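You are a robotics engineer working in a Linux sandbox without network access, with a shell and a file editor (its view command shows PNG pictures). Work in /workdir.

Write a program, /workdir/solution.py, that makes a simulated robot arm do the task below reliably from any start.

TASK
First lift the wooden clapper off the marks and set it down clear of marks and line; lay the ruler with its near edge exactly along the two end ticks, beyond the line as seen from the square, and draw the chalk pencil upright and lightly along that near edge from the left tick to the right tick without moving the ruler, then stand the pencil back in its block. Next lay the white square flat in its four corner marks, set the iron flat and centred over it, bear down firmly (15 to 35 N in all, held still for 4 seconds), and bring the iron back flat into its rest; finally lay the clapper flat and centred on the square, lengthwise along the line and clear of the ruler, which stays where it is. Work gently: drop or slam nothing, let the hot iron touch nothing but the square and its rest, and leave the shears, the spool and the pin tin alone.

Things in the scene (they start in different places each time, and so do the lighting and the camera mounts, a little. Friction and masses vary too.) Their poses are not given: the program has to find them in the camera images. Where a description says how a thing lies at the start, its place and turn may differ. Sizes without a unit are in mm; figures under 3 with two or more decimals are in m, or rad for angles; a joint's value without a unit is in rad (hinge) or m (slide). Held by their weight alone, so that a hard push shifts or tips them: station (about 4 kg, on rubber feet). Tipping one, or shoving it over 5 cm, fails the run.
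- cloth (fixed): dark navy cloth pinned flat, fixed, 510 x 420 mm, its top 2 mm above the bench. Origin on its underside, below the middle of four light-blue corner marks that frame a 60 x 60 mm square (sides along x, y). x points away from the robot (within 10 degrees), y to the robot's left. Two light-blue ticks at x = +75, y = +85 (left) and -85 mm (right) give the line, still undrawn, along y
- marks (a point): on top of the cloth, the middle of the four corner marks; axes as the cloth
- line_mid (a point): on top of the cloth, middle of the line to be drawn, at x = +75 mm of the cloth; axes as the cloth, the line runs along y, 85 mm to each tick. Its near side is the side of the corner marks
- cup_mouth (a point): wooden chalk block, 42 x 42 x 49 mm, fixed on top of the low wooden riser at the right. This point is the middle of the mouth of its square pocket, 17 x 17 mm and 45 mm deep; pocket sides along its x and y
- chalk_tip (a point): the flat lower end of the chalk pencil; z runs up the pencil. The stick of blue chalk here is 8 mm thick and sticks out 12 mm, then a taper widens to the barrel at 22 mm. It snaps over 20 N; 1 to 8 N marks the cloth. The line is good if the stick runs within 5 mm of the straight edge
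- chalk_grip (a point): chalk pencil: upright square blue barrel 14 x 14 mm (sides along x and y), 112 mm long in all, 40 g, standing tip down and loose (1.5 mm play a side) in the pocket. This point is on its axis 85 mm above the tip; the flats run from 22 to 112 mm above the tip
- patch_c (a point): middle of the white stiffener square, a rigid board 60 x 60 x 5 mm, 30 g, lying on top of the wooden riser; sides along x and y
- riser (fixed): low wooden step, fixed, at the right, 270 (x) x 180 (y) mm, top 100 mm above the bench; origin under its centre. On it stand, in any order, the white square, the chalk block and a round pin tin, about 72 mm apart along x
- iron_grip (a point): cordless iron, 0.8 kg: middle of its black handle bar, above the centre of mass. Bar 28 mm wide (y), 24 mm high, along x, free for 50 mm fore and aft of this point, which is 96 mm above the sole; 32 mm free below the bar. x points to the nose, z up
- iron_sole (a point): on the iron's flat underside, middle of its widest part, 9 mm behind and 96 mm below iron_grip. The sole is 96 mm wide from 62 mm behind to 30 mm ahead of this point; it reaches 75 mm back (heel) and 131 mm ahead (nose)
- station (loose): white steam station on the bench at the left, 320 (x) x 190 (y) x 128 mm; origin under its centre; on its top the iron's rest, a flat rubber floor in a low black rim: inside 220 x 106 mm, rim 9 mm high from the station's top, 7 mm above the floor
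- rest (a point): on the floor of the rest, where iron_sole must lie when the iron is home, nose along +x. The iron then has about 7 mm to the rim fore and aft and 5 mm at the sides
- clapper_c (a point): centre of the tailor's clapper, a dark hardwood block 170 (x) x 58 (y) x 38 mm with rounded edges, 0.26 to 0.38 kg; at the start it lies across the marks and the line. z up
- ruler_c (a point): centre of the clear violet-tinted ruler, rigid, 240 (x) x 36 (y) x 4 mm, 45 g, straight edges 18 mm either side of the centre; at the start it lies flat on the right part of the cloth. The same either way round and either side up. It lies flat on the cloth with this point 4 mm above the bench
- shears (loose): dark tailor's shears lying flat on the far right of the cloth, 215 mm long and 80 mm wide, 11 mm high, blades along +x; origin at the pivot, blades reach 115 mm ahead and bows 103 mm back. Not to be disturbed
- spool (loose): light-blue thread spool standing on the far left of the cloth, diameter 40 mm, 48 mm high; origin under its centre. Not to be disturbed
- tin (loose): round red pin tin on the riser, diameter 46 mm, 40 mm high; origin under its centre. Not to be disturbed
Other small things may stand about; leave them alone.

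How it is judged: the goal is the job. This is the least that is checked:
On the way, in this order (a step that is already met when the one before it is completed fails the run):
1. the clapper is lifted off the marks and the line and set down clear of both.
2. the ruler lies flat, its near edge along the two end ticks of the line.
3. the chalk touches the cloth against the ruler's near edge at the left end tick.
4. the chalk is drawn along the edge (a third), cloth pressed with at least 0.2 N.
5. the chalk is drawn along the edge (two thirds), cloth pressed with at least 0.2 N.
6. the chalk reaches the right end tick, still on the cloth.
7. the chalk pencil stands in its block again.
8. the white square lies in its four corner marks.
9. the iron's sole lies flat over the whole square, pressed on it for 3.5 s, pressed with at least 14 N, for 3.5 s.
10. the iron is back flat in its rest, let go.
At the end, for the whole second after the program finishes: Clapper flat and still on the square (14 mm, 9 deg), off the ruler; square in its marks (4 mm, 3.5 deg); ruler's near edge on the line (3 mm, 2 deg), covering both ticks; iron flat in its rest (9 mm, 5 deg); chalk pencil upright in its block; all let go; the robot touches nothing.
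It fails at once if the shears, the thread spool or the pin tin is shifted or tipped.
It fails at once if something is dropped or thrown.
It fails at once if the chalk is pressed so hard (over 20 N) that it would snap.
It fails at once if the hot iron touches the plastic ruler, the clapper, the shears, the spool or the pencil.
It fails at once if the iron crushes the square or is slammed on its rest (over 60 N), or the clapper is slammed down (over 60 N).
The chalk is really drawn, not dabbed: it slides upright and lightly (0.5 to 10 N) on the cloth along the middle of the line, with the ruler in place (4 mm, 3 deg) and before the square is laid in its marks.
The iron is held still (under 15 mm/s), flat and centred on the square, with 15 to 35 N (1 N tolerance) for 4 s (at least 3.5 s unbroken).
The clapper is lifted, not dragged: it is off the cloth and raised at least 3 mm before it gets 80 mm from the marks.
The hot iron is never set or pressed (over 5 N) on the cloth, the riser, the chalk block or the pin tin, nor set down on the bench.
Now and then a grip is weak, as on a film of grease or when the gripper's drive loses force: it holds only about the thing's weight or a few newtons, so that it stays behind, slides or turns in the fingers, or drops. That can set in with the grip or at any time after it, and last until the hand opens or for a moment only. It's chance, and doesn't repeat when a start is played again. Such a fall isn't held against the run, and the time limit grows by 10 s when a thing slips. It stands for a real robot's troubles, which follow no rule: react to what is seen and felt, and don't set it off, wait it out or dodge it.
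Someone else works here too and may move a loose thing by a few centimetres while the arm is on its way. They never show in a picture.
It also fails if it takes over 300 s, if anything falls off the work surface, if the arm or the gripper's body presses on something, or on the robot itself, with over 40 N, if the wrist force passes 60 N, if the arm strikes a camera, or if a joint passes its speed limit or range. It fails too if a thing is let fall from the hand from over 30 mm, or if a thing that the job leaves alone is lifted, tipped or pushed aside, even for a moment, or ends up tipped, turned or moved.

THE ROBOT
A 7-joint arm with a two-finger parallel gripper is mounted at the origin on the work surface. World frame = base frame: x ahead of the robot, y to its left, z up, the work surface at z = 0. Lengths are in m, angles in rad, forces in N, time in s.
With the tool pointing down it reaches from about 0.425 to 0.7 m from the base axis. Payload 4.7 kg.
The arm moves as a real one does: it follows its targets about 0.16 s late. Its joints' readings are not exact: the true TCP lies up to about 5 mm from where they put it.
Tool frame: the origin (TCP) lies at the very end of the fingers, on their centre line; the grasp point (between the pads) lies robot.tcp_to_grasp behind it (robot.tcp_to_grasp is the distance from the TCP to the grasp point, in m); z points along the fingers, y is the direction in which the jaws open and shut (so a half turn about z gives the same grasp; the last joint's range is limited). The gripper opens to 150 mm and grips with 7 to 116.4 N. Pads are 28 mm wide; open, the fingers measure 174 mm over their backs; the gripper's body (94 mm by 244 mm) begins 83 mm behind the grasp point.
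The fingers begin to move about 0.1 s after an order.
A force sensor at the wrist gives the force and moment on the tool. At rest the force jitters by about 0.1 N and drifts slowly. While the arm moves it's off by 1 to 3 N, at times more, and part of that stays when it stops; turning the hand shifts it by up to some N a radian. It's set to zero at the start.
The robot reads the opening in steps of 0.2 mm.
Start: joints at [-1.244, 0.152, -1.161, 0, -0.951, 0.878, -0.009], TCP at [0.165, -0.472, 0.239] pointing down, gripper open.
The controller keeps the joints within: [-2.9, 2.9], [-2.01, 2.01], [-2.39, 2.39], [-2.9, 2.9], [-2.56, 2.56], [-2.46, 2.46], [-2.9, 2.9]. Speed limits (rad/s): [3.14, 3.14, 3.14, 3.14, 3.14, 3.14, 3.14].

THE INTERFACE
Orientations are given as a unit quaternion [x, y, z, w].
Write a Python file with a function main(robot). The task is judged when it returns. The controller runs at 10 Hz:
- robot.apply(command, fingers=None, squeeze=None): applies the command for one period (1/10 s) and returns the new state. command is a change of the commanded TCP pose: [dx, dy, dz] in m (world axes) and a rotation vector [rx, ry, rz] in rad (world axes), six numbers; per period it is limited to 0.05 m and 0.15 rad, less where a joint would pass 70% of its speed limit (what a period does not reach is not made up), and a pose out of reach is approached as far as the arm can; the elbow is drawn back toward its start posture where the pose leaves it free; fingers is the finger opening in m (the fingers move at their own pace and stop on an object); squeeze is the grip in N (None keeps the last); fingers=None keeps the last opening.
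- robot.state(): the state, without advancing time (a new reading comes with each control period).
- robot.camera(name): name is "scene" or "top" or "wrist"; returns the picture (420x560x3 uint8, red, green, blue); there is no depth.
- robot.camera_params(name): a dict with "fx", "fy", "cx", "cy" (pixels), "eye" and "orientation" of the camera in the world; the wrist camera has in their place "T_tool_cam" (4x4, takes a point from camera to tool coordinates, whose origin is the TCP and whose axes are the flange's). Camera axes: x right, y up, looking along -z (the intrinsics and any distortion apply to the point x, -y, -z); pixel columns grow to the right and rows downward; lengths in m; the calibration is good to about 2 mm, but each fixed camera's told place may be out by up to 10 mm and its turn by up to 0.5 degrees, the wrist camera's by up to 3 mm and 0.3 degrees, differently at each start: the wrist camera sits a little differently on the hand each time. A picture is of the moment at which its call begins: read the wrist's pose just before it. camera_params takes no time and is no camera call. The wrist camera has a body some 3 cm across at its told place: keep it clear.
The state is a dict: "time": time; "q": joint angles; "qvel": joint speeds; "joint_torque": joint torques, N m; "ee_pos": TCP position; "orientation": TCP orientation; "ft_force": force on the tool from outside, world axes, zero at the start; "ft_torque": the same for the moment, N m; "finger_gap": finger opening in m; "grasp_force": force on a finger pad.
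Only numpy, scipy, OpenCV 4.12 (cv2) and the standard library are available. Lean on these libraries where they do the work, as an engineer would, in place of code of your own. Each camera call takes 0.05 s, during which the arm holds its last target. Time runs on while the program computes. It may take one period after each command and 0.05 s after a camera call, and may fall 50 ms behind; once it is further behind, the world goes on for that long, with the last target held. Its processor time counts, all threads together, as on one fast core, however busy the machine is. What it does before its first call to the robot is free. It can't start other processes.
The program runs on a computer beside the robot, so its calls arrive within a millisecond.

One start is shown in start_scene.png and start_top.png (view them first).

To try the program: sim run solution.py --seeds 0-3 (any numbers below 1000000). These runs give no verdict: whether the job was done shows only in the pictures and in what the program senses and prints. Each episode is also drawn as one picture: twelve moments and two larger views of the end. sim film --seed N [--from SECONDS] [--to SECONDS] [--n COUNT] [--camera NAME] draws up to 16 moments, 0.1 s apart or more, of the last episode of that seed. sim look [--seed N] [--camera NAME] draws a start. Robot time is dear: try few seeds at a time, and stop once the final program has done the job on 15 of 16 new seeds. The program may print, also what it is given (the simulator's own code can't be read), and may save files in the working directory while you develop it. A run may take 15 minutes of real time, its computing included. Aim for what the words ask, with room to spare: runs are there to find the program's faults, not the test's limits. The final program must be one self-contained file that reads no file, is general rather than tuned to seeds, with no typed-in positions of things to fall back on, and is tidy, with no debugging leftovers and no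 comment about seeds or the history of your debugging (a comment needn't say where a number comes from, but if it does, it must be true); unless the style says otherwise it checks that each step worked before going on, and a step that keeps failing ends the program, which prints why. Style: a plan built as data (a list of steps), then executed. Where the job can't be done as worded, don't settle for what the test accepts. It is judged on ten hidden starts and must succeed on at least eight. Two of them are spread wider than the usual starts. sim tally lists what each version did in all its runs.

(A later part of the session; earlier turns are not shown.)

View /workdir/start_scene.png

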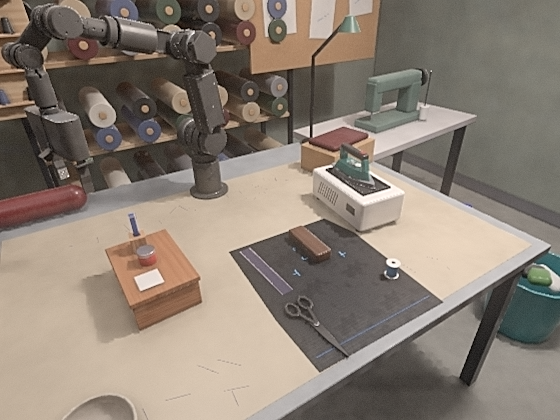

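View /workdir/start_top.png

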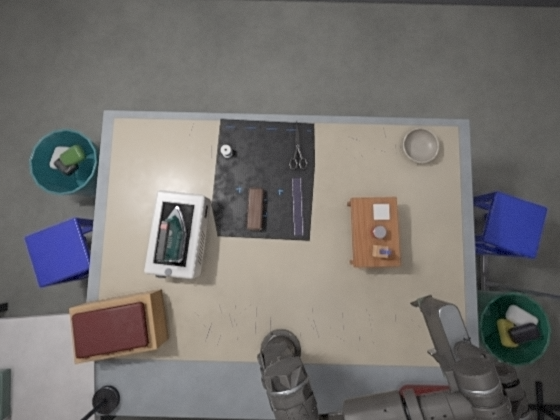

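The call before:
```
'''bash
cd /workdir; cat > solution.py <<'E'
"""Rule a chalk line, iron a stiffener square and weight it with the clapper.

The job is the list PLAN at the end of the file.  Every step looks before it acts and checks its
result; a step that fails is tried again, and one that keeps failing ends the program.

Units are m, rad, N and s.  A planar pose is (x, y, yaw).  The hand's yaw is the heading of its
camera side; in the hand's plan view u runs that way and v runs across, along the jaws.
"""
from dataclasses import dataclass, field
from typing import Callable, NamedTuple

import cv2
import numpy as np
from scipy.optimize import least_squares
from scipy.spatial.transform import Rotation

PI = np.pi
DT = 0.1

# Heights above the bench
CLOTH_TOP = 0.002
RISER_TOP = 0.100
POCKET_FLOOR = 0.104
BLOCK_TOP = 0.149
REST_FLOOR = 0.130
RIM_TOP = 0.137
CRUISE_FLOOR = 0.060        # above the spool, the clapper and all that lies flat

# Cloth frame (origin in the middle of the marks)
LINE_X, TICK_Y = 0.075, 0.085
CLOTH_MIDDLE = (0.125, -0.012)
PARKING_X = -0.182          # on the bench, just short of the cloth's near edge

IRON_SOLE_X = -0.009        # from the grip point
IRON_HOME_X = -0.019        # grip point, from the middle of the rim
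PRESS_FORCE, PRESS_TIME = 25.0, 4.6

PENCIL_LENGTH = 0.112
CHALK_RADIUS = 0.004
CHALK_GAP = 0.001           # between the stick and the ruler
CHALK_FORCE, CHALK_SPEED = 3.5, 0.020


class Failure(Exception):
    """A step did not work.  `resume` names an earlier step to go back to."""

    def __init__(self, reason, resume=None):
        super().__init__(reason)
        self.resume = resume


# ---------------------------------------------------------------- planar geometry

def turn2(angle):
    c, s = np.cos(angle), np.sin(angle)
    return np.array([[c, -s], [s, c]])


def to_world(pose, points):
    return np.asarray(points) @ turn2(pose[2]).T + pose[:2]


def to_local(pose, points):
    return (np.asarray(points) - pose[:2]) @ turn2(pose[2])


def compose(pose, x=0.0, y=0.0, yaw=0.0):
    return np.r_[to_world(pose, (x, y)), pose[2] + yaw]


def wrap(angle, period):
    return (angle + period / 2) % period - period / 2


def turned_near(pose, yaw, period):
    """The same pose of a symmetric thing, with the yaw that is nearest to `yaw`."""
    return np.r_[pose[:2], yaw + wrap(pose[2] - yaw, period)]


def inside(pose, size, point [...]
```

View /workdir/m.png

```text
CLOTH [ 0.6814 -0.0697 -0.1297] 0.16
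RISER [ 0.5143 -0.3641 -0.0676] 0.23
RIM [ 0.5075  0.3844 -0.1848] 0.78
RISER [ 0.5002 -0.359  -0.0764] 0.03
SQUARE [ 0.5836 -0.3739 -0.4415] 0.07
BLOCK [ 0.4321 -0.3514 -0.0935] 0.09
TIN [ 0.5014 -0.3602  0.002 ] 0.02
RULER [ 0.5239 -0.1983 -0.0125] 0.15
CLAPPER [ 0.5689 -0.0432 -0.3741] 0.12
MARKS [ 0.5448 -0.0409 -0.1233] 0.12
RULER [ 0.5238 -0.199  -0.0112] 0.47
CLAPPER [ 0.5699 -0.0378 -0.3752] 0.45
MARKS None 0.09
SQUARE [ 0.6271 -0.0628 -0.3717] 0.06
CLAPPER [ 0.5736 -0.0365 -0.3749] 0.06
IRON [ 0.4747  0.3844 -0.1719] 0.07
RIM None 0.08
IRON [ 0.478   0.3872 -0.1758] 1.19
RIM [ 0.4971  0.3817 -0.181 ] 0.10
BLOCK [ 0.4329 -0.3529 -0.0925] 0.02
RIM [ 0.4942  0.3803 -0.1828] 0.08
(array([ 0.165 , -0.472 ,  0.2382]), array([[-0.3295,  0.9441, -0.0001],
       [ 0.9441,  0.3295,  0.0004],
       [ 0.0004,  0.    , -1.    ]])) [[-0.3295  0.9441  0.    ]
 [ 0.9441  0.3295 -0.    ]
 [-0.      0.     -1.    ]] [[-0.9553  0.      0.2955]
 [ 0.      1.      0.    ]
 [-0.2955  0.     -0.9553]]
```

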